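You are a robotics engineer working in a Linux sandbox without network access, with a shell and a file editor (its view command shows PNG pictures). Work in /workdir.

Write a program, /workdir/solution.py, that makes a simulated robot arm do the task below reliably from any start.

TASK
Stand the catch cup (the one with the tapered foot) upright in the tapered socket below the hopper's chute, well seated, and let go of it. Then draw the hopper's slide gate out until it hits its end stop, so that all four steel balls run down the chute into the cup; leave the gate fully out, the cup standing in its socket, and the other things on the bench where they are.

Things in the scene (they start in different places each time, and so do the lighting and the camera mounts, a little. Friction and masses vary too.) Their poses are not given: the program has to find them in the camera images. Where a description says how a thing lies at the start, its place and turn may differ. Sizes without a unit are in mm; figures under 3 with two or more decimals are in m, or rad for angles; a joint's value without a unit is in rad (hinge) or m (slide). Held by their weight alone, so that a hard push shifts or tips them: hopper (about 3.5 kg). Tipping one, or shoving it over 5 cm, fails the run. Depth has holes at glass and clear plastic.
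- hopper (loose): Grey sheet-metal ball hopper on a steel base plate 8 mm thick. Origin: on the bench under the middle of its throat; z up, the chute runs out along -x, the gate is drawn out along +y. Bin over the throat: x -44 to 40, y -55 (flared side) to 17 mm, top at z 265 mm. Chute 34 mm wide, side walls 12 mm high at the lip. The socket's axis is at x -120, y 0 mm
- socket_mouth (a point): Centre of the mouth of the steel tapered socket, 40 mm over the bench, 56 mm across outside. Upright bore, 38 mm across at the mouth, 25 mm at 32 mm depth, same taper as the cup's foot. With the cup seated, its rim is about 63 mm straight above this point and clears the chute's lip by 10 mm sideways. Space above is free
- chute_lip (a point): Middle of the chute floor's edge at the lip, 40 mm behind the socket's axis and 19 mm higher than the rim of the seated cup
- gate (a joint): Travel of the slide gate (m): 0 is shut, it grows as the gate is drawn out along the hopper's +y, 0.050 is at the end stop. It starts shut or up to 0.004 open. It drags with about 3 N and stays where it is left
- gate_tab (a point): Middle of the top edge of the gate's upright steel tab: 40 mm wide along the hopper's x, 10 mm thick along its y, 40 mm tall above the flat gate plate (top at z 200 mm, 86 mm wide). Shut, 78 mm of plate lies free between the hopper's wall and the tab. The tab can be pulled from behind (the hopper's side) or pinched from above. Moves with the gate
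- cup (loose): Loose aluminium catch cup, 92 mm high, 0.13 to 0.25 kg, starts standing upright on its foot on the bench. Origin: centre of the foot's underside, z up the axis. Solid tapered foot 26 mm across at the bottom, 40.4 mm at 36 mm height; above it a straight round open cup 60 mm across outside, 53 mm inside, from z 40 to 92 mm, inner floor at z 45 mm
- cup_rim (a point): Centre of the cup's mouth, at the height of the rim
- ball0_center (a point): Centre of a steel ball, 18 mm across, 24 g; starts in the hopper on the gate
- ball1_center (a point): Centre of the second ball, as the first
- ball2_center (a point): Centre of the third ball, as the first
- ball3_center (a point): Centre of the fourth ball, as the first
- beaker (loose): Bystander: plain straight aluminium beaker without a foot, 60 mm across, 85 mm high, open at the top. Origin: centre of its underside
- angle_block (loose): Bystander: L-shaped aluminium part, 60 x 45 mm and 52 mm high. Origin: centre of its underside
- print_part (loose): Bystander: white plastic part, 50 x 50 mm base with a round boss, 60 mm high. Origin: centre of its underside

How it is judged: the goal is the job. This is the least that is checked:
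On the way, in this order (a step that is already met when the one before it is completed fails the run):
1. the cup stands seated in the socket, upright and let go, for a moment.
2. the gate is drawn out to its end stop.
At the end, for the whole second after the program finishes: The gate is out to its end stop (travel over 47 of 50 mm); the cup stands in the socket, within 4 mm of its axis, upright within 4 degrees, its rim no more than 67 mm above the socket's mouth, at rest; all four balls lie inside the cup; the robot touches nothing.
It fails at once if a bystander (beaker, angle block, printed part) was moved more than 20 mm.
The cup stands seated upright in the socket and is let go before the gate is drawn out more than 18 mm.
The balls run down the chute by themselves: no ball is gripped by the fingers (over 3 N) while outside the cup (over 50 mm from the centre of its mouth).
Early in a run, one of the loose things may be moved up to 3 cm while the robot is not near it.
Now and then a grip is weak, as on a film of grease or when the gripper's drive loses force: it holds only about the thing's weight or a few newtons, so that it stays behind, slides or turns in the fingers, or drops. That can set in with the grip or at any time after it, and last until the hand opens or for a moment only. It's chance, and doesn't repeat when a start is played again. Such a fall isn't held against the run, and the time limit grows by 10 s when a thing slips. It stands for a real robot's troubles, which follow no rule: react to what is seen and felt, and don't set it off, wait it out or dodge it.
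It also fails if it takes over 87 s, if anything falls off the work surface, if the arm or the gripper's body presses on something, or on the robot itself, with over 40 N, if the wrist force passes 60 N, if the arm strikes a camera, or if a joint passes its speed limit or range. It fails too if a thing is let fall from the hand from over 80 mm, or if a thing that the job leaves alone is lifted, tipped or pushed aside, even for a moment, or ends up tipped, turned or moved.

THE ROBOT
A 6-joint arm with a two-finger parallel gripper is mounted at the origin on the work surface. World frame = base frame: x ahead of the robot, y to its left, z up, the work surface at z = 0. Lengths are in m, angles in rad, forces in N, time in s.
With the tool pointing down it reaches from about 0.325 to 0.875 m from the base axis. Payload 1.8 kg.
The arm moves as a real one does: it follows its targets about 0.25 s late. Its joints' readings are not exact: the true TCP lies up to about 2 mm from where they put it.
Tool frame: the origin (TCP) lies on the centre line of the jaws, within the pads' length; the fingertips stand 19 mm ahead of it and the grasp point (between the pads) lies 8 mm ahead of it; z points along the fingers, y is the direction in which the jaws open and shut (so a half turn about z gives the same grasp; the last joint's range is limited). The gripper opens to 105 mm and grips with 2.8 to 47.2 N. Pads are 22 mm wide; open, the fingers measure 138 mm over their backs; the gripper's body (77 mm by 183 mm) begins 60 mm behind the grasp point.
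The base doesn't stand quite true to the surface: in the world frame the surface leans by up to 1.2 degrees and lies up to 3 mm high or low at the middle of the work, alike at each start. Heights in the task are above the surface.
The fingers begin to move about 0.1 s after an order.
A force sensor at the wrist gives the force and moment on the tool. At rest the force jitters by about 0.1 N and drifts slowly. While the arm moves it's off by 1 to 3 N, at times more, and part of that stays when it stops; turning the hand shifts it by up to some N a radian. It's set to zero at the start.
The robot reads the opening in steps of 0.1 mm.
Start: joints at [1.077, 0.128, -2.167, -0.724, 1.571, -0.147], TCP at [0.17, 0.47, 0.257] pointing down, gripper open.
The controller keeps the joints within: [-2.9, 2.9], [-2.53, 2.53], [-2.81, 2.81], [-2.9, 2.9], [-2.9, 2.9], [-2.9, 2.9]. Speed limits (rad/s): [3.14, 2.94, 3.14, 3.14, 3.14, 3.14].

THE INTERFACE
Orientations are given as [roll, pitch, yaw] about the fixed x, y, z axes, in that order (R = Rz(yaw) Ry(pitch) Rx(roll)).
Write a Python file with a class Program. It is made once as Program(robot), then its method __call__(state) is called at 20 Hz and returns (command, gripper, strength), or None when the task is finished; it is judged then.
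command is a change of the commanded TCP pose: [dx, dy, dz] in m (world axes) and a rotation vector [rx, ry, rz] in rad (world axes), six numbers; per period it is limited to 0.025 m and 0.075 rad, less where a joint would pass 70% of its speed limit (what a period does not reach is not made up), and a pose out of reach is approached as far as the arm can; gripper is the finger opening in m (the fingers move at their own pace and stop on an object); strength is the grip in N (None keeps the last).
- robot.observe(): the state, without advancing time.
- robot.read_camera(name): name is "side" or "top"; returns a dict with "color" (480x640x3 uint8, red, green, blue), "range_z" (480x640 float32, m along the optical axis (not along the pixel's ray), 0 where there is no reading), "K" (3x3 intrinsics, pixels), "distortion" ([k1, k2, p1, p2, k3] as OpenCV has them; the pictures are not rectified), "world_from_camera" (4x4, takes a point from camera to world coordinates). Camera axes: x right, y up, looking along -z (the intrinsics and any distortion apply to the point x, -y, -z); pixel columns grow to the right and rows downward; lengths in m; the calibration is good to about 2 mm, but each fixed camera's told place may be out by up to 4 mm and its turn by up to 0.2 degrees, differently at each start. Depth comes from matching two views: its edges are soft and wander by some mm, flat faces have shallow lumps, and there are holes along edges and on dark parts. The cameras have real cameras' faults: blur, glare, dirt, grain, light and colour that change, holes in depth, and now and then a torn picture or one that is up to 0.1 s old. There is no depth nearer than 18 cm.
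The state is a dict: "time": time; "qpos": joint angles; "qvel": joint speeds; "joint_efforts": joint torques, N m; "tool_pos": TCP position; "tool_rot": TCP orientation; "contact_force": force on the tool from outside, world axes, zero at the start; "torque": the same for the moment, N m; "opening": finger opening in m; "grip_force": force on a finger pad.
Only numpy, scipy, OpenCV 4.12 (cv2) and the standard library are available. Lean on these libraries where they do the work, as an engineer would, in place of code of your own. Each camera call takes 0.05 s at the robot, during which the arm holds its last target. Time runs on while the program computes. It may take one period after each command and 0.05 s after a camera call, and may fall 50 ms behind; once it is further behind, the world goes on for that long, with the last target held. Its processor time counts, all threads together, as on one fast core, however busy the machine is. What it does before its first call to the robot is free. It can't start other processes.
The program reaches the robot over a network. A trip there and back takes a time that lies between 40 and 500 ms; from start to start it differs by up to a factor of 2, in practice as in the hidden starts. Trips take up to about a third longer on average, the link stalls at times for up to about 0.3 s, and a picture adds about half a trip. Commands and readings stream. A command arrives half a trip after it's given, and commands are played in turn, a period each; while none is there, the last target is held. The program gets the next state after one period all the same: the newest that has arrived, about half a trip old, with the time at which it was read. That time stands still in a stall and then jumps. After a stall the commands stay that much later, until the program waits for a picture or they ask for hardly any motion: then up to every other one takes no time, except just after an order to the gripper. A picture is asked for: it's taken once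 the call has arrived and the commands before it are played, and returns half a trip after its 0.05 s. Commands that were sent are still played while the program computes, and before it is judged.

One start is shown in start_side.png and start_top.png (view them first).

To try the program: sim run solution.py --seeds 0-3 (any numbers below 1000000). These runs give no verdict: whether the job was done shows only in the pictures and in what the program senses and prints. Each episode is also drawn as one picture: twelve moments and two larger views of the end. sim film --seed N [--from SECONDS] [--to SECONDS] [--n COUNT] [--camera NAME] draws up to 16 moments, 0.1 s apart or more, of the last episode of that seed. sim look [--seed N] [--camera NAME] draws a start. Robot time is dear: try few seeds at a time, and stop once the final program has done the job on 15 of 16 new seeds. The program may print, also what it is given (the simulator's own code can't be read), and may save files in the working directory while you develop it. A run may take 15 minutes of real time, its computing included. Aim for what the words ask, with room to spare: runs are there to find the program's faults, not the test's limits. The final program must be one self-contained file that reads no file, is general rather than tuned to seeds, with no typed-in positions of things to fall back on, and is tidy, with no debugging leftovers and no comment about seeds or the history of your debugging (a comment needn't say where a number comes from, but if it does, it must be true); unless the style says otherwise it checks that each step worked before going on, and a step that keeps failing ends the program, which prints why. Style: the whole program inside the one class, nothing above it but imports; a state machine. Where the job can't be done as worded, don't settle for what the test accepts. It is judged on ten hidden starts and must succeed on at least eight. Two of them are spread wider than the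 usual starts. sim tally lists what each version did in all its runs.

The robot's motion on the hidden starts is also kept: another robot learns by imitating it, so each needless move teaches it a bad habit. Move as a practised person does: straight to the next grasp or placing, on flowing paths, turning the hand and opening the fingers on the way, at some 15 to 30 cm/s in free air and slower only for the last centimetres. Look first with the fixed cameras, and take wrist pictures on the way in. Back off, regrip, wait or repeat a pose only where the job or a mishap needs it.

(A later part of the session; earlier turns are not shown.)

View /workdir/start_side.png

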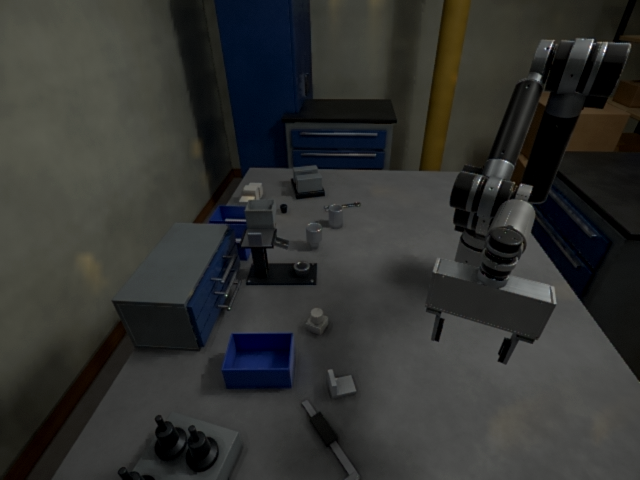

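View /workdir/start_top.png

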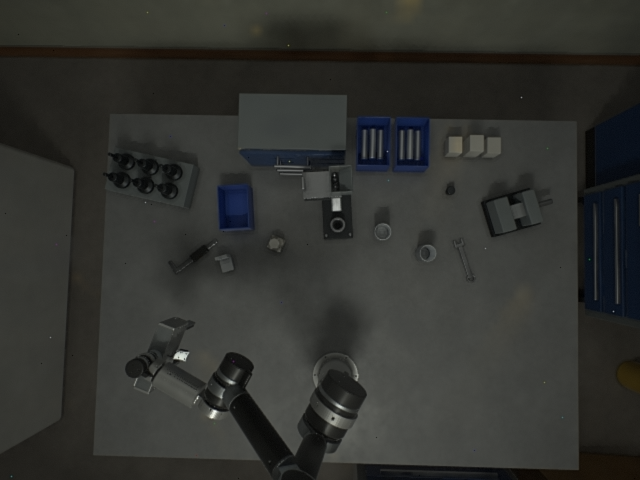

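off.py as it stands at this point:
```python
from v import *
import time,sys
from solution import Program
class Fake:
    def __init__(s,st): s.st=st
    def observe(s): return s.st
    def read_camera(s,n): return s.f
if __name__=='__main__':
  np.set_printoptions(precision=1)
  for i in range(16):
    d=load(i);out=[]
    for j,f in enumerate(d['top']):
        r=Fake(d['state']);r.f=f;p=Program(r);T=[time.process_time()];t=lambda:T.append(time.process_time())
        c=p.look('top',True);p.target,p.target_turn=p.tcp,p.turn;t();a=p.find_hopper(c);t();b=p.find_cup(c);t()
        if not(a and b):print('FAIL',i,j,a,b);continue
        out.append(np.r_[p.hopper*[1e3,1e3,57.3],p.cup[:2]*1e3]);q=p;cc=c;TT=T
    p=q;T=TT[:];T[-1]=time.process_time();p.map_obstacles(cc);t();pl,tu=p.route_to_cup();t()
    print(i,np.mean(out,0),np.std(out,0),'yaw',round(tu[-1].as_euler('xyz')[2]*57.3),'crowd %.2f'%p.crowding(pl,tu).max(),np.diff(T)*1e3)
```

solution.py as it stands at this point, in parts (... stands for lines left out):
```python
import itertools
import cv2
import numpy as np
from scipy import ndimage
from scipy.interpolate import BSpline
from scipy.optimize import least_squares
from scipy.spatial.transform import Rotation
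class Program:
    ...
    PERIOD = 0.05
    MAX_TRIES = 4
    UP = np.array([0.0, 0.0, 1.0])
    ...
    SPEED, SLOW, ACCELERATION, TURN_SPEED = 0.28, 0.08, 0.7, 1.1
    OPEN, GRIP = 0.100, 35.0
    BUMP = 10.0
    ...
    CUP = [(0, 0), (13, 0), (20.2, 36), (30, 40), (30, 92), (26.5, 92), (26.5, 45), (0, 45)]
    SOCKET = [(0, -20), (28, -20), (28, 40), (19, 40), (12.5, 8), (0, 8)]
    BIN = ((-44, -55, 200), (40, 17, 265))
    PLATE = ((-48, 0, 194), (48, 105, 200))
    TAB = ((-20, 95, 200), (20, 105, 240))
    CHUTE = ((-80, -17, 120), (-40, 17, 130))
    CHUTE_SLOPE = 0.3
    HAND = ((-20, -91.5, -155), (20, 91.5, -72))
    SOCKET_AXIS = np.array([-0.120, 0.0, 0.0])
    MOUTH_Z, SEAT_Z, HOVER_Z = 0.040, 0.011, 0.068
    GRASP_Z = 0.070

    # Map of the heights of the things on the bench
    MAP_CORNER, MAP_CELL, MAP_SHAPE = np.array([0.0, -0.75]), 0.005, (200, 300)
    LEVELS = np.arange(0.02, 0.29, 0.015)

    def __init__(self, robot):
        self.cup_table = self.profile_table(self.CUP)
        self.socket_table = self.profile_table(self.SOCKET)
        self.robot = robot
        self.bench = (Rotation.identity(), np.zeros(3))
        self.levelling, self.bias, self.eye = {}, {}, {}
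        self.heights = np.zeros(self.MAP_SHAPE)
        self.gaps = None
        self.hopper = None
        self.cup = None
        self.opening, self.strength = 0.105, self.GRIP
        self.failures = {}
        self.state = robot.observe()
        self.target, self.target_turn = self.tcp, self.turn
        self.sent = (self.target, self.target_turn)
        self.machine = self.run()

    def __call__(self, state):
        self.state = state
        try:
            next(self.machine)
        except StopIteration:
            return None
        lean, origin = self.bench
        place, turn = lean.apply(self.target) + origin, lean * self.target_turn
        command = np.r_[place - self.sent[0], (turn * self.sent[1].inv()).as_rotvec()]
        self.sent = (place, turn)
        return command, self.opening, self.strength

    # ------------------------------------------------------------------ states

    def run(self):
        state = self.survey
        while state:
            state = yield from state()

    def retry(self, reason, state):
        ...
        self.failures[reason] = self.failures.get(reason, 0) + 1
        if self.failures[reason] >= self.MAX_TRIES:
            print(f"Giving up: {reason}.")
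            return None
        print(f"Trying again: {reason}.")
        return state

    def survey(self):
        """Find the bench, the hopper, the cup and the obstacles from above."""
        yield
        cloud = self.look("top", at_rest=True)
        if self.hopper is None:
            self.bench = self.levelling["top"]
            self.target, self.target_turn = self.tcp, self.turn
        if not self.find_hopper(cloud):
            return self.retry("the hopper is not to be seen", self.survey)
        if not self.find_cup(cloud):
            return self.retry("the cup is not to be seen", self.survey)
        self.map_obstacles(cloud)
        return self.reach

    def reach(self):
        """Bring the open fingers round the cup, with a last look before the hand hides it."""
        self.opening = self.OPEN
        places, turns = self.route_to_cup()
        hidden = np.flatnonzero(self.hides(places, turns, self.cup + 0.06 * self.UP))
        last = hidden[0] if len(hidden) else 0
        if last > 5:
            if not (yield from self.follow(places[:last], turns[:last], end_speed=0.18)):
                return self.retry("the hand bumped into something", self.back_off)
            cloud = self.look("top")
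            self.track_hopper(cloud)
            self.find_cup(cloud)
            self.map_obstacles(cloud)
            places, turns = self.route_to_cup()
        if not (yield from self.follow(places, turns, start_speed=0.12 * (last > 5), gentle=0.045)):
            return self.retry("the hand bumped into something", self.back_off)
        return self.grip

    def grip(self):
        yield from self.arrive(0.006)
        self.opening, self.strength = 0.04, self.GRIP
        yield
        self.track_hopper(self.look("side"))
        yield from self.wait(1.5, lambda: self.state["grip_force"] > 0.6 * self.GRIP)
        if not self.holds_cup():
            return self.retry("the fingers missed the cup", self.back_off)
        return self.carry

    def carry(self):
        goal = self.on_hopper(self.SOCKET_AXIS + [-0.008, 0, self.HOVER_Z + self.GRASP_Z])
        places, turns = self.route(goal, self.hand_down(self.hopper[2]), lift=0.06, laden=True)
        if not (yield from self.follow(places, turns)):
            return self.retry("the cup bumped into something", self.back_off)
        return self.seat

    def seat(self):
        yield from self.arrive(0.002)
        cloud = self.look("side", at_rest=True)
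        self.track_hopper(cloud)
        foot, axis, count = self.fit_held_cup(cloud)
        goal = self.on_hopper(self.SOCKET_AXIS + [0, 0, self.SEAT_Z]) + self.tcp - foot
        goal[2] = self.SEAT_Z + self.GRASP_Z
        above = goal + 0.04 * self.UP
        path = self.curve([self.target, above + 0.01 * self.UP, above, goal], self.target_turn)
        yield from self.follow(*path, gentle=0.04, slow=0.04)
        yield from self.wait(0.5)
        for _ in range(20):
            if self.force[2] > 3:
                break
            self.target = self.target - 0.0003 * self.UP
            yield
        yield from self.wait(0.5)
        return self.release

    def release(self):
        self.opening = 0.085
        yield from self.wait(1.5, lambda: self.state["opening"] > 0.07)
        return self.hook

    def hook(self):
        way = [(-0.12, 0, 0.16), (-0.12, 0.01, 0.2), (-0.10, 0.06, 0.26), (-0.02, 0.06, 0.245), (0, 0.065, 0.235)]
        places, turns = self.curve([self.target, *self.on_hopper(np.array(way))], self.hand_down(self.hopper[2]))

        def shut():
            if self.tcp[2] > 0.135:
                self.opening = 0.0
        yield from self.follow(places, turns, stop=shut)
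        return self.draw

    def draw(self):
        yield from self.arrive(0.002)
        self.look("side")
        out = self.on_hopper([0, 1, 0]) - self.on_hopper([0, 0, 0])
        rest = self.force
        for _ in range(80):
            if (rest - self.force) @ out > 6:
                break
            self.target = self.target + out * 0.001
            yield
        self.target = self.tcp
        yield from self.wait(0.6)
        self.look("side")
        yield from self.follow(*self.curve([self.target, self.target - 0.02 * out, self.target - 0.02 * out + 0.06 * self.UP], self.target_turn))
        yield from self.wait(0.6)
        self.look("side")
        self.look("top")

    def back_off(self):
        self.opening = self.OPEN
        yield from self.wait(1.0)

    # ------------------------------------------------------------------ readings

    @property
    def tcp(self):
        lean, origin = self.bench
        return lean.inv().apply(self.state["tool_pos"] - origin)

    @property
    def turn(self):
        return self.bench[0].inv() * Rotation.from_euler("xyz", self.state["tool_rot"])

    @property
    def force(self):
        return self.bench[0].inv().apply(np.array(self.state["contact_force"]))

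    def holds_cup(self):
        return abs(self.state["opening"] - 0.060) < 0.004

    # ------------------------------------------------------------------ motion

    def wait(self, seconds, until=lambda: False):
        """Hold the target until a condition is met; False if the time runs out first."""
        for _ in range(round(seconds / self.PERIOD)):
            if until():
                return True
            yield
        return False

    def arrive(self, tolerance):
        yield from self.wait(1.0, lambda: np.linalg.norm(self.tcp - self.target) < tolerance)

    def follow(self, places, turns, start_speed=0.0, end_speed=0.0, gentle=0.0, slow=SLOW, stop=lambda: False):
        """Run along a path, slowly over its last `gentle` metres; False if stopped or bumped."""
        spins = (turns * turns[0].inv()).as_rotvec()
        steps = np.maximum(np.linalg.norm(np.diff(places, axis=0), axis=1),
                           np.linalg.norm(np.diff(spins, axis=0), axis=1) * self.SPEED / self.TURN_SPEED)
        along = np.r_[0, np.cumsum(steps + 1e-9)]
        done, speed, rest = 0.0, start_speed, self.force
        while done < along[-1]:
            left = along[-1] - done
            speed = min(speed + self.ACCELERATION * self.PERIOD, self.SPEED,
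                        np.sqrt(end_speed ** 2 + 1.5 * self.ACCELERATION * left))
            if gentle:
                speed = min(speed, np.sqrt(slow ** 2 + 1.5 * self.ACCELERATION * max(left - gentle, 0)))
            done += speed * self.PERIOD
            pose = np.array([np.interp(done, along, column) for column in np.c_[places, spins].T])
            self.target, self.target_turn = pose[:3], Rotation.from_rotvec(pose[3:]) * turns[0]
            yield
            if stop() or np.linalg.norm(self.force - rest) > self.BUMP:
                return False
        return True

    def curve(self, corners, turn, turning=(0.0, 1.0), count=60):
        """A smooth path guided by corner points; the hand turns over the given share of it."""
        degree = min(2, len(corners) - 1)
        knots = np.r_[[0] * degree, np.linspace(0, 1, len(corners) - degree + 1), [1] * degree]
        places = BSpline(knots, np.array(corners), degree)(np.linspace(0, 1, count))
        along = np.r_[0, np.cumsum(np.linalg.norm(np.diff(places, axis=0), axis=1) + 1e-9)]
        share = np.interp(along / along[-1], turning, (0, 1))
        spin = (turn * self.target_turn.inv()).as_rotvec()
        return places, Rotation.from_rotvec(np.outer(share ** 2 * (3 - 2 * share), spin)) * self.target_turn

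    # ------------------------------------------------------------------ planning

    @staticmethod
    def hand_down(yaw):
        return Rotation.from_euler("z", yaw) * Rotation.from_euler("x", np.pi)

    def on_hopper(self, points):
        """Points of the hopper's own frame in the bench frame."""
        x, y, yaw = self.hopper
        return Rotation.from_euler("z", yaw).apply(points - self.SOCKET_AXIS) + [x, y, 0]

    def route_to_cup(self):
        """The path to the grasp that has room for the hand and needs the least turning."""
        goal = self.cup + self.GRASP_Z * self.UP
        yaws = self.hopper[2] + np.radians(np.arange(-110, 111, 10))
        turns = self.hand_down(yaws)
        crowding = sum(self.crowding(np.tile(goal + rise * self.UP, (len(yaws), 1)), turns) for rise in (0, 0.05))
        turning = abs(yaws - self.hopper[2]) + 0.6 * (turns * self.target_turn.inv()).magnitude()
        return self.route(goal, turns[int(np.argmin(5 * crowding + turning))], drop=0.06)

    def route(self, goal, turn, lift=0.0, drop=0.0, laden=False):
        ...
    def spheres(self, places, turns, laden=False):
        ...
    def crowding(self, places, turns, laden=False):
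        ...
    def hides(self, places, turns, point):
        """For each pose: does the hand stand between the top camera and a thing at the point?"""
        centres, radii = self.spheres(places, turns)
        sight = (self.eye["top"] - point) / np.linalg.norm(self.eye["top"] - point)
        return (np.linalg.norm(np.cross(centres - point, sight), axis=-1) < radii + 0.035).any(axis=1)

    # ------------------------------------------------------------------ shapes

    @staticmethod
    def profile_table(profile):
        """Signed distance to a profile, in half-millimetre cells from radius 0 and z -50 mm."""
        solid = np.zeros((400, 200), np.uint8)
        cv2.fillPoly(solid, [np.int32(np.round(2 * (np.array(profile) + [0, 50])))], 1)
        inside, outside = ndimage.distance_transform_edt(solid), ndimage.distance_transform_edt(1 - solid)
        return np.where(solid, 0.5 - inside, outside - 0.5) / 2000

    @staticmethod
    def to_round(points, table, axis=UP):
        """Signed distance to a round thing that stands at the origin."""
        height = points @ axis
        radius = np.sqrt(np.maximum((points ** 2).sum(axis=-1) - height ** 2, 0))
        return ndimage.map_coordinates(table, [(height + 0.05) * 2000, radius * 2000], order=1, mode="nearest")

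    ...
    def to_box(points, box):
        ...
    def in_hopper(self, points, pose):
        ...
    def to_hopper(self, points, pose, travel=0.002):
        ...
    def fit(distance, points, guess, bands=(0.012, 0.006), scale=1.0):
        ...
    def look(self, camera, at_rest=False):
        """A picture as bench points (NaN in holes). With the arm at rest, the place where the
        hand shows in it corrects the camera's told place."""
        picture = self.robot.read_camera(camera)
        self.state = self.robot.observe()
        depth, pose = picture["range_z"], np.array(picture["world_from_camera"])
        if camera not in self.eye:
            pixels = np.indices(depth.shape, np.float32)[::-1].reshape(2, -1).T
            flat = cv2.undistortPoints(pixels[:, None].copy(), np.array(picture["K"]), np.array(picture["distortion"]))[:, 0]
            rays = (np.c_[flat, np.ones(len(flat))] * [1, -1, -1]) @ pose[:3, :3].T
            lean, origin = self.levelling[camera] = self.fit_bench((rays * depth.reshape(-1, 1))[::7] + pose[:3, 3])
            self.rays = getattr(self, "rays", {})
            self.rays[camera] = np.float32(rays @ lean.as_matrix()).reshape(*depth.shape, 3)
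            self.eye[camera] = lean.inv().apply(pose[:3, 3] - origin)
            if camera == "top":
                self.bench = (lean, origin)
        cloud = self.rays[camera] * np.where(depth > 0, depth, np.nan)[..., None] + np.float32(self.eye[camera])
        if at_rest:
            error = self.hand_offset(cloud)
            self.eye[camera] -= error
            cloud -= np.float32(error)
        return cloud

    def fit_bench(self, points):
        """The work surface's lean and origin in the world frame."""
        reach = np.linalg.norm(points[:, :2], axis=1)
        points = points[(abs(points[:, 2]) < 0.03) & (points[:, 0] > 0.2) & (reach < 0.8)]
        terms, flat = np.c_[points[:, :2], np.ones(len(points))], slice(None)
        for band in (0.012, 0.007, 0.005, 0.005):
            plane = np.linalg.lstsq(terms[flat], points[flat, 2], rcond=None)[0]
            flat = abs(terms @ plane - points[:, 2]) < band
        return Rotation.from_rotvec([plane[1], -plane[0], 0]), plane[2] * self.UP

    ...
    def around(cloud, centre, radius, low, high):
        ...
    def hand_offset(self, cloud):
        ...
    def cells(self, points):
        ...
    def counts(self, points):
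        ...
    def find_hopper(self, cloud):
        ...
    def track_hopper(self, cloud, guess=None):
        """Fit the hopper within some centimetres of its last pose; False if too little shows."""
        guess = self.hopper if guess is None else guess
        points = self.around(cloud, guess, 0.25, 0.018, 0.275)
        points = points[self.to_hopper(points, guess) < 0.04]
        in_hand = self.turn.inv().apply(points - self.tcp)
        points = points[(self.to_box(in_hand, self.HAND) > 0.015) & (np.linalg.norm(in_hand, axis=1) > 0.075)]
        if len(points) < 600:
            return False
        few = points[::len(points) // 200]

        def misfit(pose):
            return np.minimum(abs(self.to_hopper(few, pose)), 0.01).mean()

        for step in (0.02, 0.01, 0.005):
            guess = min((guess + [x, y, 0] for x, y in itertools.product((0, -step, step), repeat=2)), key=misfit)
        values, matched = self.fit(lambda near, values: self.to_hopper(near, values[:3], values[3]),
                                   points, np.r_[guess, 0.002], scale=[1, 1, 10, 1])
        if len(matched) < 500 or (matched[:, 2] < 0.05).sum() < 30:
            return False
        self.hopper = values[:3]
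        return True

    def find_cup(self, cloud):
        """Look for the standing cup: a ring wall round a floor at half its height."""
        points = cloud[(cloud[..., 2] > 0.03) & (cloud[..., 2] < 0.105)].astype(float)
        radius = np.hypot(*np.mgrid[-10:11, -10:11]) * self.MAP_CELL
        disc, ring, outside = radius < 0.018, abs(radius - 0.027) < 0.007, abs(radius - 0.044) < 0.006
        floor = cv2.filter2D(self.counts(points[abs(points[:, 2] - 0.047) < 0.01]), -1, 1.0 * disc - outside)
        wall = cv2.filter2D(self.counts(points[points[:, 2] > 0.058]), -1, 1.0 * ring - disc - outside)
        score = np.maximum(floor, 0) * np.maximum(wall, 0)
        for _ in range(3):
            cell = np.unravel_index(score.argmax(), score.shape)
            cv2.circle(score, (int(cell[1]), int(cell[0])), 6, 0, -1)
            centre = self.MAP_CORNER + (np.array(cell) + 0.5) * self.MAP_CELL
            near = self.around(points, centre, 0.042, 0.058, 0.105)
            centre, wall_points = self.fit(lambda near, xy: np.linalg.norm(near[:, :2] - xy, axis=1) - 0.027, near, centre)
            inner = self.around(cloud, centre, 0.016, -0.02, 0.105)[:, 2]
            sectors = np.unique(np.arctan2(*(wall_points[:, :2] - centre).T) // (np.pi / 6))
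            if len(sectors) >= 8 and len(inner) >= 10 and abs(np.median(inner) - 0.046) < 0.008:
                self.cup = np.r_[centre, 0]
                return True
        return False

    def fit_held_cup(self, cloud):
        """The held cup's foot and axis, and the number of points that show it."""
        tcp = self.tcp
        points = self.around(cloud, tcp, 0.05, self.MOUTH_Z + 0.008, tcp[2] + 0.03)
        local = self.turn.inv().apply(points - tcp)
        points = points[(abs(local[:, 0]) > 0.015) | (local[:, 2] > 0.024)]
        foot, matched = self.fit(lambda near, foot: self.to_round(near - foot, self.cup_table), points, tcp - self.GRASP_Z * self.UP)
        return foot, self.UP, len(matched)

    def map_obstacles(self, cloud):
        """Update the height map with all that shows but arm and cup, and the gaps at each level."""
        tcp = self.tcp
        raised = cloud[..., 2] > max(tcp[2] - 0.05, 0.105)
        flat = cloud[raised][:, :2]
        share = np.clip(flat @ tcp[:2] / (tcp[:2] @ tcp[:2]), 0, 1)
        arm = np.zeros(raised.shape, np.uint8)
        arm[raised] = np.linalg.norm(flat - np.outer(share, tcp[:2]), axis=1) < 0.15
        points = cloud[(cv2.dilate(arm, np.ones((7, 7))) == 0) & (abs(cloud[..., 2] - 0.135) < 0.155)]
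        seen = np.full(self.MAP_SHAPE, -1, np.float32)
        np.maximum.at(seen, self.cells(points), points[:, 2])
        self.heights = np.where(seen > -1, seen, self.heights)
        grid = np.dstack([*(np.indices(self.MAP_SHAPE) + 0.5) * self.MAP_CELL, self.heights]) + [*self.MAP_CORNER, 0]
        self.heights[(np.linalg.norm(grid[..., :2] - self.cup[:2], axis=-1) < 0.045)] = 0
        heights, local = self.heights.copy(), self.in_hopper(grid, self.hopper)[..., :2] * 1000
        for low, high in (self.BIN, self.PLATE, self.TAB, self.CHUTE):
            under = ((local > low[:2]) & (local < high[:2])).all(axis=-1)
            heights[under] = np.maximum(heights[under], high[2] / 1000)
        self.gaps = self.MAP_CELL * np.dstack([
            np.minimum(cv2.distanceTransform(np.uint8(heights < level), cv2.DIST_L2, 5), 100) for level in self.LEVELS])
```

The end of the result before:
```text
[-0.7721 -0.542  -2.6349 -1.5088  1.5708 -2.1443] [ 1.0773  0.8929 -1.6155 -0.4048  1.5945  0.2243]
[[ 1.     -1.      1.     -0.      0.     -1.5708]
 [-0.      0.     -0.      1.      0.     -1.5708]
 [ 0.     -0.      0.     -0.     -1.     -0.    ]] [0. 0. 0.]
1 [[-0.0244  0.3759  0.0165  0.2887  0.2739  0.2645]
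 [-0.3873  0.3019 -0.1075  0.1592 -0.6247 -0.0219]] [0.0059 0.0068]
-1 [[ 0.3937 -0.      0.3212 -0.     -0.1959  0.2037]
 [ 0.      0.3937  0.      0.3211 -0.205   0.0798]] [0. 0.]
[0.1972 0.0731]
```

```bash
cd /workdir; cp solution.py v1.txt; cat > ed.py <<'EOF'
s=open('v1.txt').read()
def between(a,b,new):
    global s
    i=s.index(a);j=s.index(b,i) if b else len(s);s=s[:i]+new+s[j:]
def rep(a,b):
    global s
    assert s.count(a)==1,a;s=s.replace(a,b)
L='    # ------------------------------------------------------------------ '
between('    # Motion\n','    # Shapes:','''    # Motion
    SPEED, SLOW, ACCELERATION, TURN_SPEED = 0.28, 0.09, 0.7, 1.1
    OPEN, GRIP, BUMP = 0.100, 35.0, 8.0

    # Arm: shoulder height, link lengths, and the wrist's offset to the left of the arm's plane
    SHOULDER, UPPER_ARM, FOREARM, WRIST_LINK, TOOL, OFFSET = 0.276, 0.394, 0.321, 0.205, 0.196, 0.073
    JOINT_RANGE = np.array([2.9, 2.53, 2.81, 2.9, 2.9, 2.9])

''')
between('    MOUTH_Z, SEAT_Z','    # Map of','''
    # Heights of the cup's foot, and of the TCP above that foot in a grasp
    MOUTH_Z, SEAT_Z, HOVER_Z, GRASP_Z = 0.040, 0.011, 0.068, 0.068

    # The TCP in the hopper's frame as the shut fingers draw the gate from behind its tab
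    HOOK_Y, HOOK_Z, STOP_Y = 0.064, 0.235, 0.130

''')
rep("self.levelling, self.bias, self.eye = {}, {}, {}","self.eye, self.rays = {}, {}")
rep("        self.cup = None\n","        self.cup, self.cup_axis = None, self.UP\n        self.held = None\n        self.stand = None\n        self.speed = 0.0\n")
between('    def survey(self)',L+'readings','''    def survey(self):
        """Find the bench, the hopper, the cup and the obstacles."""
        yield
        cloud = self.look("top", at_rest=True)
        if not self.find_hopper(cloud):
            return self.retry("the hopper is not to be seen", self.survey)
        if not self.find_cup(cloud):
            return self.retry("the cup is not to be seen", self.survey)
        self.map_obstacles(cloud)
        self.track_hopper(self.look("side", at_rest=True))
        return self.approach

    def approach(self):
        """Bring the hand close to the cup and look again, since things may have been moved."""
        self.opening = self.OPEN
        camera, viewpoint, turn = self.plan_approach()
        if not (yield from self.follow(*self.route(viewpoint, turn), end_speed=0.06)):
            return self.retry("the hand bumped into something", self.back_off)
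        cloud = self.look(camera)
        if not (self.track_cup(cloud) or self.track_cup(self.look(camera))):
            return self.retry("the cup is no longer where it was", self.back_off)
        self.track_hopper(cloud)
        self.map_obstacles(cloud, from_above=camera == "top")
        return self.pick

    def pick(self):
        """Lower the open fingers round the standing cup and grip it."""
        turns, costs = self.grasp_turns()
        route = self.route(self.cup + self.GRASP_Z * self.UP, turns[int(costs.argmin())], drop=0.045)
        if not (yield from self.follow(*route)):
            return self.retry("the hand bumped into something", self.back_off)
        if not (yield from self.grip()):
            return self.retry("the fingers missed the cup", self.back_off)
        return self.carry

    def carry(self):
        """Take the cup to just above the socket, a little away from the chute."""
        goal = self.on_hopper(self.SOCKET_AXIS + [-0.008, 0, self.HOVER_Z + self.GRASP_Z])
        if not (yield from self.follow(*self.route(goal, self.hand_down(self.hopper[2]), lift=0.045))):
            return self.retry("the cup slipped or bumped on the way", self.put_down)
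        return self.seat

    def seat(self):
        """Line the foot up with the socket in one picture, then feel it down into the taper."""
        yield from self.arrive(0.004)
        cloud = self.look("side", at_rest=True)
        if not self.holds_cup():
            return self.retry("the cup slipped out of the fingers", self.back_off)
        if not (self.track_hopper(cloud) and self.track_held_cup(cloud)):
            return self.retry("cup and socket are hard to see", self.seat)
        goal = self.on_hopper(self.SOCKET_AXIS + self.SEAT_Z * self.UP) - self.target_turn.apply(self.held[0])
        entry = goal + (self.MOUTH_Z - self.SEAT_Z) * self.UP
        rest = self.force
        yield from self.follow(*self.curve([self.target, entry + 0.022 * self.UP, entry + 0.012 * self.UP, entry]),
                               limit=0.07, end_speed=0.05)
        yield from self.feel_down(goal[2], rest)
        if self.holds_cup() and self.tcp[2] > goal[2] + 0.015:
            yield from self.follow(*self.curve([self.target, np.r_[self.tcp[:2], self.HOVER_Z + self.GRASP_Z]]))
            return self.retry("the foot did not enter the socket", self.seat)
        return self.hook

    def hook(self):
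        """Let go, put the shut fingers behind the gate's tab, and check that the cup is seated."""
        yield from self.let_go()
        self.cup, self.cup_axis = self.on_hopper(self.SOCKET_AXIS + self.SEAT_Z * self.UP), self.UP
        way = np.array([(-0.12, 0, 0.17), (-0.11, self.HOOK_Y - 0.006, 0.26), (-0.03, self.HOOK_Y - 0.006, 0.245),
                        (0, self.HOOK_Y, self.HOOK_Z)])
        path = self.curve([self.target, self.target + 0.04 * self.UP, *self.on_hopper(way)], self.hand_down(self.hopper[2]))
        if not (yield from self.follow(*path, shut_above=0.135)):
            return self.retry("the hand bumped into something", self.back_off)
        if not any(self.cup_is_seated(self.look("side")) for _ in range(3)):
            return self.retry("the cup is not seated", self.back_off)
        return self.draw

    def draw(self):
        """Draw the gate out, slowly at the last, until the pull rises above the gate's drag."""
        yield from self.arrive(0.004)
        out = self.hand_down(self.hopper[2]).apply([0, -1, 0])
        rest, drags, speed, stopped = self.force, [], 0.0, 0
        while stopped < 2:
            left, arm_left = self.STOP_Y - self.in_hopper(np.array([self.target, self.tcp]), self.hopper)[:, 1]
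            pull = (rest - self.force) @ out
            if left < -0.011 or pull > self.BUMP:
                break
            if 0.006 < arm_left < 0.03:
                drags.append(pull)
            at_stop = arm_left < 0.006 and pull > (np.median(drags) if len(drags) > 5 else 3.0) + 1.8
            stopped = stopped + 1 if at_stop else 0
            speed = min(speed + 0.02, np.clip(4 * (left - 0.001), 0.008, 0.06))
            self.target = self.target + out * speed * self.PERIOD * (not at_stop)
            yield
        free = self.tcp - 0.012 * out
        yield from self.follow(*self.curve([self.target, free, free + 0.05 * self.UP]))
        return self.check

    def check(self):
        """See that the gate is out, the cup still seated and the balls in it."""
        yield from self.arrive(0.01)
        for _ in range(3):
            cloud = self.look("side")
            gate_out, seated = self.gate_travel(cloud) > 0.046, self.cup_is_seated(cloud)
            if gate_out and seated:
                print(f"The gate is out and the cup is seated; {self.balls_report(self.look('top'))}.")
                return None
        if not seated:
            print("Giving up: the cup left its seat after the gate was opened.")
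            return None
        behind = self.on_hopper(np.array([0, self.HOOK_Y + self.gate_travel(cloud), self.HOOK_Z]))
        again = self.retry("the gate is not at its end stop", self.draw)
        if again:
            yield from self.follow(*self.curve([self.target, behind + 0.05 * self.UP, behind]))
        return again

    def put_down(self):
        """After a mishap on the way: if the cup is still held, stand it on a free place."""
        self.target = self.tcp
        yield from self.wait(0.4)
        if self.holds_cup():
            self.track_hopper(self.look("side"))
            self.stand = self.plan_stand(self.held, self.target, self.target_turn)[1:]
            return self.stand_up
        return self.back_off

    def back_off(self):
        """Let go and move the hand to where the top camera sees the place of the mishap."""
        spot = self.tcp * [1, 1, 0]
        self.target = self.tcp
        yield from self.let_go()
        yield from self.follow(*self.route(*self.plan_lookout(spot), lift=0.045), guarded=False)
        yield from self.arrive(0.003)
        return self.search

    def search(self):
        """Find the cup again, standing or fallen."""
        yield from self.wait(0.2)
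        cloud = self.look("top")
        self.track_hopper(cloud)
        if self.find_cup(cloud):
            self.map_obstacles(cloud)
            return self.approach
        for _ in range(12):
            before = self.cup
            if not self.find_fallen_cup(cloud, self.look("side")):
                break
            if np.linalg.norm(self.cup - before) < 0.006:
                self.map_obstacles(cloud)
                return self.pick_fallen
            cloud = self.look("top")
        return self.retry("the cup is not to be seen at rest", self.back_off)

    def pick_fallen(self):
        """Grip the fallen cup at a slant from which the hand can turn it upright."""
        self.opening = 0.085
        plan = self.plan_righting()
        if plan is None:
            return self.retry("the fallen cup lies where the hand cannot get at it", self.search)
        place, turn, self.stand = plan
        if not (yield from self.follow(*self.route(place, turn, drop=0.05))):
            return self.retry("the hand bumped into something", self.back_off)
        if not (yield from self.grip()):
            return self.retry("the fingers missed the cup", self.back_off)
        return self.stand_up

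    def stand_up(self):
        """Set the held cup upright on the bench."""
        place, turn = self.stand
        if not (yield from self.follow(*self.route(place + 0.015 * self.UP, turn, lift=0.045, drop=0.02))):
            return self.retry("the cup slipped or bumped on the way", self.put_down)
        yield from self.arrive(0.003)
        yield from self.feel_down(place[2] - 0.005, self.force)
        return self.back_off

''')
rep('return abs(self.state["opening"] - 0.060) < 0.004','return 0.054 < self.state["opening"] < 0.066')
between('    def follow(',L+'planning','''    def grip(self):
        """Close the fingers on the cup, checking the hopper's place meanwhile; True if it is held."""
        yield from self.arrive(0.008)
        self.opening = 0.04
        yield
        self.track_hopper(self.look("side"))
        yield from self.wait(1.0, lambda: self.state["grip_force"] > 0.6 * self.GRIP)
        if self.holds_cup():
            self.held = self.turn.inv().apply([self.cup - self.tcp, self.cup_axis])
        return self.holds_cup()

    def let_go(self):
        """Open the fingers clear of the cup, unless they are shut on nothing."""
        self.held = None
        if self.opening > 0:
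            self.opening = max(self.opening, 0.085)
            yield from self.wait(1.5, lambda: self.state["opening"] > 0.066)

    def feel_down(self, height, rest):
        """Lower the cup until it is borne, at about the given TCP height, yielding to side forces."""
        for _ in range(80):
            push = self.force - rest
            if push[2] > 5.0 or self.tcp[2] < height - 0.006 or not self.holds_cup():
                break
            speed = np.clip(4 * (self.target[2] - height), 0.012, 0.05)
            give = 0.001 * np.clip(push[:2] - np.clip(push[:2], -1.5, 1.5), -5, 5)
            self.target = self.target + np.r_[give, -speed] * self.PERIOD
            yield
        self.target = np.r_[self.target[:2], max(self.target[2], self.tcp[2] - 0.003)]

    def follow(self, places, turns, limit=SPEED, end_speed=0.0, shut_above=np.inf, guarded=True):
        """Run along a path within its speed limits; False on a bump or if the held cup is lost."""
        poses = np.c_[places, (turns * turns[0].inv()).as_rotvec()]
        moves = np.diff(poses, axis=0)
        turning = np.maximum(np.linalg.norm(moves[:, 3:], axis=1), abs(np.diff(self.joints(places, turns), axis=0)).max(axis=1))
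        steps = np.maximum(np.linalg.norm(moves[:, :3], axis=1), turning * self.SPEED / self.TURN_SPEED)
        along = np.r_[0, np.cumsum(steps + 1e-9)]
        limits = np.r_[np.broadcast_to(limit, len(along))[:-1], end_speed]
        done, speed, rest = 0.0, 0.0, self.force
        while done < along[-1]:
            ahead = along > done
            braking = np.sqrt(limits[ahead] ** 2 + 1.5 * self.ACCELERATION * (along[ahead] - done)).min()
            speed = min(speed + self.ACCELERATION * self.PERIOD, braking, self.SPEED)
            done += speed * self.PERIOD
            pose = np.array([np.interp(done, along, column) for column in poses.T])
            self.target, self.target_turn = pose[:3], Rotation.from_rotvec(pose[3:]) * turns[0]
            yield
            if self.tcp[2] > shut_above:
                self.opening = 0.0
            rest = rest + 0.05 * (self.force - rest)
            lost = self.held is not None and not self.holds_cup()
            if guarded and (lost or np.linalg.norm(self.force - rest) > self.BUMP):
                return False
        return True

    def curve(self, corners, turn=None, turning=(0.0, 1.0), count=60):
        """A smooth path guided by corner points; the hand turns over the given share of it."""
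        degree = min(2, len(corners) - 1)
        knots = np.r_[[0] * degree, np.linspace(0, 1, len(corners) - degree + 1), [1] * degree]
        places = BSpline(knots, np.array(corners), degree)(np.linspace(0, 1, count))
        along = np.r_[0, np.cumsum(np.linalg.norm(np.diff(places, axis=0), axis=1) + 1e-9)]
        share = np.interp(along / along[-1], turning, (0, 1))
        spin = np.zeros(3) if turn is None else (turn * self.target_turn.inv()).as_rotvec()
        return places, Rotation.from_rotvec(np.outer(share ** 2 * (3 - 2 * share), spin)) * self.target_turn

''')
between('    def route_to_cup(',L+'shapes','''    @staticmethod
    def rings(radii, count=12):
        """Level offsets on circles of the given radii."""
        angles = np.linspace(0, 2 * np.pi, count, endpoint=False)
        return np.vstack([radius * np.c_[np.cos(angles), np.sin(angles), np.zeros(count)] for radius in radii])

    def grasp_turns(self):
        """Ways to turn the hand on the standing cup, and their costs in crowding and turning."""
        yaws = self.hopper[2] + np.radians(np.arange(-110, 111, 10))
        turns = self.hand_down(yaws)
        crowding = sum(self.crowding(np.tile(self.cup + height * self.UP, (len(yaws), 1)), turns)
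                       for height in (self.GRASP_Z, self.GRASP_Z + 0.05))
        return turns, 5 * crowding + abs(yaws - self.hopper[2]) + 0.9 * (turns * self.target_turn.inv()).magnitude()

    def plan_approach(self):
        """The camera, and the pose closest over the cup from which that camera still sees it."""
        turns, turn_costs = self.grasp_turns()
        over = self.cup + (self.GRASP_Z + 0.085) * self.UP
        places = over + np.vstack([np.zeros(3), self.rings((0.03, 0.06, 0.09, 0.13))])
        detours = 2 * np.linalg.norm(places - over, axis=1) + np.linalg.norm(places - self.target, axis=1)
        rim = self.cup + 0.075 * self.UP + self.rings((0.015, 0.04), 6)
        screened = {camera: self.screened(camera, rim) for camera in self.eye}
        options = []
        for index in np.argsort(turn_costs)[:14]:
            turn = turns[[index] * len(places)]
            costs = turn_costs[index] + 8 * detours + 3 * self.crowding(places, turn)
            for camera in self.eye:
                total = costs + 8 * (self.hidden(camera, rim, places, turn) | screened[camera]).mean(axis=1)
                options.append((total.min(), camera, places[total.argmin()], turn[0]))
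        return min(options, key=lambda option: option[0])[1:]

    def plan_lookout(self, spot):
        """A pose near by, but not the present one, that leaves a spot open to the top camera."""
        places = spot + 0.24 * self.UP + self.rings((0.12, 0.2, 0.28, 0.36))
        turns = self.hand_down(np.arctan2(places[:, 1], places[:, 0]) - 0.5 * self.state["qpos"][5])
        hidden = self.hidden("top", spot + self.rings((0.04, 0.1, 0.16)), places, turns).mean(axis=1)
        best = int(np.argmin(3 * hidden + self.crowding(places, turns) + np.linalg.norm(places - self.target, axis=1)))
        return places[best], turns[best]

    def plan_stand(self, held, place, turn):
        """Cost and hand pose for standing a held cup on a free place near a given hand pose."""
        upright = Rotation.align_vectors(self.UP, turn.apply(held[1]))[0] * turn
        spots = place * [1, 1, 0] + self.rings((0.03, 0.1, 0.18), 8)
        spins = np.radians(np.arange(-120, 121, 30))
        turns = Rotation.from_euler("z", np.tile(spins, len(spots))) * upright
        spots = np.repeat(spots, len(spins), axis=0)
        places = spots - turns.apply(held[0])
        cramped = np.maximum(1 - self.gaps[self.cells(spots)][:, 0] / 0.09, 0)
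        cramped += np.maximum(abs(np.linalg.norm(spots, axis=1) - 0.55) / 0.15 - 1, 0)
        travel = abs(self.joints(places, turns) - self.joints(place[None], turn)).max(axis=1)
        costs = self.crowding(places, turns) + 5 * cramped + 0.2 * travel ** 2 + np.linalg.norm(places - place, axis=1)
        best = int(costs.argmin())
        return costs[best], places[best], turns[best]

    def plan_righting(self):
        """A grasp on the fallen cup with level jaws, and the pose that stands it up; or None."""
        jaws = np.cross(self.cup_axis, self.UP)
        jaws /= np.linalg.norm(jaws)
        tilt = np.arccos(self.cup_axis[2])
        options = []
        for share, side in itertools.product((0.15, 0.3, 0.45, 0.6, 0.75), (0, np.pi)):
            turn = Rotation.from_rotvec(-share * tilt * jaws) * self.hand_down(np.arctan2(*self.cup_axis[1::-1]) + side)
            place = self.cup + 0.064 * self.cup_axis - turn.apply([0, 0, 0.003])
            crowding = self.crowding(np.array([place, place - turn.apply([0, 0, 0.05])]), Rotation.concatenate([turn] * 2)).max()
            cost, *stand = self.plan_stand(turn.inv().apply([self.cup - place, self.cup_axis]), place, turn)
            twist = abs(self.joints(place[None], turn)[0, 5] - self.state["qpos"][5])
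            if crowding < 1.3 and twist < 3.0:
                options.append((2 * crowding + cost + abs(share - 0.5) + 0.1 * twist, place, turn, stand))
        return min(options, key=lambda option: option[0])[1:] if options else None

    def route(self, goal, turn, lift=0.0, drop=0.0):
        """The shortest roomy path to a pose, and its speed limits. It starts and ends straight for
        lift and drop: vertically with the cup, along the fingers without it."""
        away, back = (self.UP if self.held is not None else -end.apply(self.UP) for end in (self.target_turn, turn))
        head = [self.target] + [self.target + k * lift * away for k in (0.6, 1.6) if lift]
        tail = [goal + k * drop * back for k in (1.6, 0.7) if drop] + [goal]
        chord = tail[0] - head[-1]
        aside = np.cross(self.UP, chord) / (np.linalg.norm(chord[:2]) + 1e-9)
        detours = itertools.product((0.35, 0.65), (0, 0.05, -0.05, 0.1, -0.1, 0.17, -0.17), (0, 0.06, 0.14, 0.3))
        ways = [head + tail] + [head + [head[-1] + share * chord + out * aside + rise * self.UP] + tail
                                for share, out, rise in detours]
        lengths = [np.linalg.norm(np.diff(way, axis=0), axis=1).sum() + 0.001 * len(way) for way in ways]
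        turning = (lift / lengths[0], 1 - drop / lengths[0])
        best, best_cost = None, np.inf
        for index in np.argsort(lengths):
            if lengths[index] >= best_cost:
                break
            crowding = self.crowding(*self.curve(ways[index], turn, turning, count=24))
            excess = np.maximum(crowding - np.linspace(crowding[0], crowding[-1], 24), 0)
            cost = lengths[index] + 0.3 * excess.max() + 0.5 * excess.mean()
            if cost < best_cost:
                best, best_cost = ways[index], cost
        places, turns = self.curve(best, turn, turning)
        limits = np.interp(self.crowding(places, turns), (0.1, 0.8), (self.SPEED, 0.13))
        limits[np.linalg.norm(places - goal, axis=1) < drop] = self.SLOW
        return places, turns, limits

    def arm_frames(self, places, turns):
        """For hand poses: the wrist's centre, the arm plane's left, and the wrist link's direction."""
        wrist = places - self.TOOL * turns.apply(self.UP)
        reach = np.maximum(np.linalg.norm(wrist[:, :2], axis=1), self.OFFSET)
        swing = np.arctan2(wrist[:, 1], wrist[:, 0]) - np.arcsin(self.OFFSET / reach)
        left = np.c_[-np.sin(swing), np.cos(swing), np.zeros(len(swing))]
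        link = np.cross(turns.apply(self.UP), left)
        return wrist, left, link / np.linalg.norm(link, axis=1, keepdims=True)

    def joints(self, places, turns):
        """Joint angles for hand poses, elbow up."""
        wrist, left, link = self.arm_frames(places, turns)
        swing = np.arctan2(-left[:, 0], left[:, 1])
        to_plane = Rotation.from_euler("z", -swing)
        pitch, roll, twist = (to_plane * turns * self.hand_down(0)).as_euler("YXZ").T
        x, _, z = to_plane.apply(wrist - self.WRIST_LINK * link - self.SHOULDER * self.UP).T
        bend = np.arccos(np.clip((x ** 2 + z ** 2 - self.UPPER_ARM ** 2 - self.FOREARM ** 2)
                                 / (2 * self.UPPER_ARM * self.FOREARM), -1, 1))
        lean = np.arctan2(x, z) - np.arctan2(self.FOREARM * np.sin(bend), self.UPPER_ARM + self.FOREARM * np.cos(bend))
        return np.c_[swing, lean, -bend, pitch - lean - bend + np.pi / 2, roll + np.pi / 2, -twist]

    def spheres(self, places, turns):
        """Centres (pose, sphere, xyz) and radii of spheres that cover hand, load and wrist."""
        finger = 1000 * max(self.opening, 0.06) / 2 + 7
        hand = [(0, side * finger, z, 13) for side in (-1, 1) for z in (7, -20, -48)]
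        hand += [(0, y, z, 27) for y in (-70, -35, 0, 35, 70) for z in (-85, -135)]
        hand = np.array(hand + [(-38, 0, -72, 22), (0, 0, -175, 25), (0, 0, -215, 27)]) / 1000
        if self.held is not None:
            foot, axis = self.held
            hand = np.vstack([hand] + [np.r_[foot + z * axis, r] for z, r in ((0.015, 0.017), (0.052, 0.033), (0.075, 0.033))])
        centres = places[:, None] + hand[:, :3] @ turns.as_matrix().transpose(0, 2, 1)
        wrist, left, link = self.arm_frames(places, turns)
        arm = np.array([(-45, 0, 32), (-90, 0, 32), (-135, 0, 32), (-205, -10, 45), (-205, -85, 45)]) / 1000
        arm_centres = wrist[:, None] + arm[:, :2] @ np.stack([link, left], axis=1)
        return np.concatenate([centres, arm_centres], axis=1), np.r_[hand[:, 3], arm[:, 2]]

    def crowding(self, places, turns):
        """For each pose: 0 with room all round, 1 when touching or at a joint's limit, more beyond."""
        centres, radii = self.spheres(places, turns)
        above = np.maximum(centres[..., 2:] - (self.LEVELS + 0.015), 0)
        room = np.sqrt((self.gaps[self.cells(centres)] ** 2 + above ** 2).min(axis=-1)) - radii
        housing, joints = centres[:, -1], self.joints(places, turns)
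        room = np.min([room.min(axis=1), housing[:, 2] - 0.06, np.linalg.norm(housing[:, :2], axis=1) - 0.11,
                       0.2 * (self.JOINT_RANGE - 0.08 - abs(joints)).min(axis=1), 0.2 * (abs(joints[:, 2]) - 0.3)], axis=0)
        return np.maximum(1 - room / 0.03, 0) ** 2

    def hidden(self, camera, points, places, turns):
        """For each pose and point: does the hand stand between the point and the camera?"""
        centres, radii = self.spheres(places, turns)
        centres, sights = centres - self.eye[camera], points - self.eye[camera]
        along = centres @ (sights / np.linalg.norm(sights, axis=1, keepdims=True)).T
        return ((centres ** 2).sum(axis=-1, keepdims=True) - along ** 2 < (radii[:, None] + 0.008) ** 2).any(axis=1)

    def screened(self, camera, points):
        """For each point: does a thing on the bench stand between it and the camera?"""
        lines = points + np.linspace(0.03, 0.4, 60)[:, None, None] * (self.eye[camera] - points)
        return (cv2.dilate(self.heights, np.ones((5, 5)))[self.cells(lines)] > lines[..., 2]).any(axis=0)

''')
between('        depth, pose = picture','        cloud = self.rays','''        depth = picture["range_z"]
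        if camera not in self.eye:
            self.mount(camera, picture)
''')
rep('    def fit_bench(','''    def mount(self, camera, picture):
        """Level a camera's rays to the bench that it sees; the top camera sets the bench frame."""
        depth, pose = picture["range_z"], np.array(picture["world_from_camera"])
        pixels = np.indices(depth.shape, np.float32)[::-1].reshape(2, -1).T
        flat = cv2.undistortPoints(pixels[:, None].copy(), np.array(picture["K"]), np.array(picture["distortion"]))[:, 0]
        rays = (np.c_[flat, np.ones(len(flat))] * [1, -1, -1]) @ pose[:3, :3].T
        lean, origin = self.fit_bench((rays * depth.reshape(-1, 1))[::7] + pose[:3, 3])
        self.rays[camera] = np.float32(rays @ lean.as_matrix()).reshape(*depth.shape, 3)
        self.eye[camera] = lean.inv().apply(pose[:3, 3] - origin)
        if camera == "top":
            self.bench = (lean, origin)
            self.target, self.target_turn = lean.inv().apply(self.target - origin), lean.inv() * self.target_turn

    def fit_bench(''')
between('        few = points[::len','        values, matched = self.fit(lambda near, values','''        guess = self.slide(self.to_hopper, points[::len(points) // 200], guess)
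''')
rep('''    @staticmethod
    def fit(''','''    @staticmethod
    def slide(distance, points, guess):
        """Shift a shape's x and y by up to some centimetres to where it best meets the points."""
        for steps in ((0, -0.013, 0.013, -0.026, 0.026), (0, -0.005, 0.005)):
            guess = min((guess + [x, y, 0] for x, y in itertools.product(steps, repeat=2)),
                        key=lambda pose: np.minimum(abs(distance(points, pose)), 0.01).mean())
        return guess

    @staticmethod
    def fit(''')
rep('''abs(np.median(inner) - 0.046) < 0.008:
                self.cup = np.r_[centre, 0]''','''0.038 < np.median(inner) < 0.062:
                raised = np.median(inner) - 0.046
                self.cup, self.cup_axis = np.r_[centre, raised if raised > 0.006 else 0], self.UP''')
rep("abs(points[:, 2] - 0.047) < 0.01]","abs(points[:, 2] - 0.049) < 0.012]")
rep("points[points[:, 2] > 0.058]","points[points[:, 2] > 0.061]")
between('    def fit_held_cup(','        tcp = self.tcp\n        raised','''    def off_hand(self, points):
        """The points that do not lie on the fingers or the gripper's body."""
        x, y, z = self.turn.inv().apply(points - self.tcp).reshape(-1, 3).T
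        fingers = (abs(x) < 0.015) & (abs(y) > self.state["opening"] / 2 - 0.006) & (z < 0.024)
        return points[~fingers & (z > -0.045)]

    def to_cup(self, points, foot):
        return self.to_round(points - foot, self.cup_table)

    def track_cup(self, cloud):
        """Fit the standing cup within some centimetres of its last place; False if too little shows."""
        points = self.around(cloud, self.cup, 0.068, self.cup[2] + 0.036, self.cup[2] + 0.098)
        if len(points) < 60:
            return False
        centre, matched = self.fit(lambda near, xy: self.to_cup(near, np.r_[xy, self.cup[2]]), points,
                                   self.slide(self.to_cup, points, self.cup)[:2])
        if len(matched) < 60:
            return False
        self.cup = np.r_[centre, self.cup[2]]
        return True

    def track_held_cup(self, cloud):
        """Fit the cup's place between the jaws; False if too little of it shows."""
        tcp, frame = self.tcp, self.turn.as_matrix()
        points = self.off_hand(self.around(cloud, tcp, 0.05, self.MOUTH_Z + 0.008, tcp[2] + 0.03))
        (x, z), matched = self.fit(lambda near, xz: self.to_cup(near, tcp + frame[:, ::2] @ xz),
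                                   points[self.to_hopper(points, self.hopper) > 0.006], self.held[0][::2], (0.025, 0.006))
        if len(matched) < 40:
            return False
        self.held[0] = x, 0, z
        return True

    def fit_leaning_cup(self, points, middle, axis):
        """Fit the cup in any attitude; gives its foot, its axis and the points on it."""
        across = np.linalg.svd(axis[None])[2][1:]

        def pose(values):
            leaning = axis + values[3:] @ across
            leaning /= np.linalg.norm(leaning)
            return values[:3] - 0.055 * leaning, leaning

        def distance(near, values):
            foot, leaning = pose(values)
            return self.to_round(near - foot, self.cup_table, leaning)

        values, matched = self.fit(distance, points, np.r_[middle, 0, 0], (0.02, 0.006), [1, 1, 1, 30, 30])
        return *pose(values), matched

    def find_fallen_cup(self, top, side):
        """Fit the cup to the largest thing that is not in the height map; False if it does not fit."""
        known = cv2.dilate(self.heights, np.ones((3, 3)))
        points = np.vstack([cloud[(cloud[..., 2] > 0.022) & (cloud[..., 2] < 0.13)] for cloud in (top, side)]).astype(float)
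        points = points[(points[:, 2] > known[self.cells(points)] + 0.015)
                        & (abs(np.linalg.norm(points[:, :2], axis=1) - 0.5) < 0.3) & (points[:, 0] > 0.1)]
        density = cv2.GaussianBlur(self.counts(points), (0, 0), 4)
        centre = self.MAP_CORNER + (np.array(np.unravel_index(density.argmax(), density.shape)) + 0.5) * self.MAP_CELL
        points = self.around(points, centre, 0.07, 0, 0.13)
        if len(points) < 100:
            return False
        middle = np.r_[centre, np.percentile(points[:, 2], 90) - 0.03]
        foot, axis, matched = max((self.fit_leaning_cup(points, middle, heading) for heading in self.rings([1.0], 6)),
                                  key=lambda found: len(found[2]))
        if len(matched) < 0.6 * len(points):
            return False
        self.cup, self.cup_axis = foot, axis
        return True

    def cup_is_seated(self, cloud):
        """Does the cup show where it stands when seated?"""
        points = self.around(cloud, self.cup, 0.04, self.MOUTH_Z + 0.006, 0.118)
        foot, matched = self.fit(self.to_cup, points, self.cup)
        return len(matched) > max(60, 0.6 * len(points)) and np.linalg.norm(foot - self.cup) < 0.008

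    def gate_travel(self, cloud):
        """The gate's travel, from the gap between the faces of bin and tab; 0 if they do not show."""
        x, y, _ = self.in_hopper(self.around(cloud, self.hopper, 0.25, 0.208, 0.234), self.hopper).T
        wall, tab = y[(abs(x) < 0.035) & (abs(y - 0.017) < 0.015)], y[(abs(x) < 0.016) & (abs(y - 0.13) < 0.04)]
        if min(len(wall), len(tab)) < 8:
            return 0.0
        return np.median(tab) - np.median(wall) - (self.TAB[1][1] - self.BIN[1][1]) / 1000

    def balls_report(self, cloud):
        """What the top camera shows of the balls; it is too coarse to count them."""
        inside = self.around(cloud, self.cup, 0.02, 0.04, 0.11)[:, 2]
        if len(inside) < 40:
            return "the arm hides the inside of the cup"
        return "balls lie in it" if inside.mean() > self.SEAT_Z + 0.049 else "but no balls show in it"

    def map_obstacles(self, cloud, from_above=True):
        """Update the height map with all that shows but arm and cup, and the gaps at each level.
        Only a view from above can show that a place has become free."""
''')
rep("np.where(seen > -1, seen, self.heights)","np.where(seen > (-1 if from_above else self.heights), seen, self.heights)")
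rep("        self.heights[(np.linalg.norm(grid[..., :2] - self.cup[:2], axis=-1) < 0.045)] = 0\n","""        for along, radius in ((0.015, 0.03), (0.055, 0.045), (0.08, 0.045)):
            self.heights[np.linalg.norm((grid - self.cup - along * self.cup_axis)[..., :2], axis=-1) < radius] = 0
""")
rep("        self.speed = 0.0\n","")
rep("self.opening, self.strength = 0.105, self.GRIP","self.opening = 0.105")
between("        command = np.r_[place","\n"+L+"states",'''        step, spin = place - self.sent[0], (turn * self.sent[1].inv()).as_rotvec()
        share = 1 / max(1, np.linalg.norm(step) / 0.02, np.linalg.norm(spin) / 0.07)
        self.sent = (self.sent[0] + share * step, Rotation.from_rotvec(share * spin) * self.sent[1])
        return share * np.r_[step, spin], self.opening, self.GRIP
''')
open('solution.py','w').write(s)
EOF
python3 ed.py
python3 - <<'E'
s=open('/workdir/harness.txt').read()
i=s.index('    def fit_held_cup');j=s.index('    def look')
s=s[:i]+'''    def track_held_cup(s,c):
        r=super().track_held_cup(c);print(' ',s.log['cur'],'held',r,s.held[0]*1e3);return r
    def track_cup(s,c):
        o=s.cup;r=super().track_cup(c);print('  trackcup',s.log['pics'][-1][0],r,(s.cup-o)*1e3,'hand at',(s.tcp-s.cup)*1e3);return r
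    def find_fallen_cup(s,*a):
        r=super().find_fallen_cup(*a);print('  fallen',r,s.cup*1e3,s.cup_axis*100);return r
    def cup_is_seated(s,cloud):
        p=s.around(cloud, s.cup, 0.04, s.MOUTH_Z + 0.006, 0.118);f,m=s.fit(s.to_cup,p,s.cup)
        r=super().cup_is_seated(cloud);print('  seated',r,(f-s.cup)*1e3,len(m),len(p));return r
    def gate_travel(s,c):
        r=super().gate_travel(c);print('  gate %.1f'%(r*1e3));return r
    def feel_down(s,h,rest):
        a=s.target.copy();yield from super().feel_down(h,rest);print('  felt',(s.target-a)[:2]*1e3,'z %.1f (%.1f)'%(s.tcp[2]*1e3,h*1e3),s.force-rest)
'''+s[j:]
open('/workdir/harness.txt','w').write(s)
s=open('/workdir/off.py').read()
i=s.index("    p=q;")
s=s[:i]+'''    p=q;p.robot.f=d['side'][0];sc=p.look('side',True);T=[time.process_time()];p.map_obstacles(cc);t();cam,vp,tu=p.plan_approach();t();pl,tus,li=p.route(vp,tu);t()
    c0=p.cup;p.track_cup(cc);d1=p.cup-c0;p.cup=c0;ok=p.track_cup(sc);d2=p.cup-c0;p.cup=c0
    print(i,cam,(vp-p.cup)[:2]*1e3,'yaw',round(tu.as_euler('xyz')[2]*57.3),'crowd %.2f'%p.crowding(pl,tus).max(),np.diff(T)*1e3,d1*1e3,ok,d2*1e3,abs(p.joints(pl,tus)[0]-d['state']['qpos']).max().round(2))
'''
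open('/workdir/off.py','w').write(s)
E
OMP_NUM_THREADS=1 OPENBLAS_NUM_THREADS=1 python3 off.py
```

```text
0 side [0. 0.] yaw 66 crowd 0.00 [34.5 16.1  9.4] [-0.6 -0.8  0. ] True [-5.7 -2.   0. ] 0.03
1 top [-130.    0.] yaw 11 crowd 0.00 [31.9 16.1  4. ] [ 0.3 -0.2  0. ] False [0. 0. 0.] 0.02
2 side [-112.6  -65. ] yaw 9 crowd 0.00 [31.7 16.2  2.3] [25.9 13.5  0. ] True [ -5.4 -37.6   0. ] 0.02
3 side [0. 0.] yaw 66 crowd 0.00 [30.7 16.4  6.2] [ 0.7 -0.8  0. ] True [-3.9  0.7  0. ] 0.03
4 side [0. 0.] yaw 57 crowd 0.00 [31.6 17.   4.2] [0.6 1.4 0. ] True [1.9 0.3 0. ] 0.02
5 top [-30. -52.] yaw 67 crowd 0.09 [32.9 15.9 30.2] [-0.6  1.6  0. ] True [-0.9 -0.6  0. ] 0.02
6 side [0. 0.] yaw 39 crowd 0.00 [34.2 16.3  4.4] [ 1.3 -0.2  0. ] True [-2.7 -3.5  0. ] 0.03
7 side [0. 0.] yaw 73 crowd 0.01 [32.1 15.8  5.8] [ 0.4 -0.8  0. ] True [ 0.3 -1.2  0. ] 0.02
FAIL 8 3 True False
FAIL 8 10 True False
8 top [-65.  112.6] yaw 77 crowd 0.29 [33.6 16.1 24.8] [ 1.2 -0.3  0. ] False [0. 0. 0.] 0.02
9 side [0. 0.] yaw 66 crowd 0.00 [32.8 16.2  7.9] [ 0.1 -0.2  0. ] True [ 2.7 -0.8  0. ] 0.02
10 top [-52. -30.] yaw 60 crowd 0.00 [31.2 15.9  6.6] [-0.4 -1.7  0. ] False [0. 0. 0.] 0.03
11 side [0. 0.] yaw 65 crowd 0.00 [31.4 15.9  7.9] [ 0.3 -0.9  0. ] True [-0.7 -2.6  0. ] 0.02
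12 side [0. 0.] yaw 72 crowd 0.00 [31.2 16.6 12.3] [-0.2  1.2  0. ] True [2.8 0.5 0. ] 0.04
13 top [-130.    0.] yaw -4 crowd 0.02 [32.1 16.4  3.5] [-1.1  0.1  0. ] False [0. 0. 0.] 0.02
14 side [0. 0.] yaw 67 crowd 0.00 [33.5 16.2 21.4] [-0.5 -0.6  0. ] True [-4.   0.5  0. ] 0.02
15 side [0. 0.] yaw 39 crowd 0.05 [30.8 16.2 10.9] [-0.6  0.7  0. ] True [-1.  -5.4  0. ] 0.02
```

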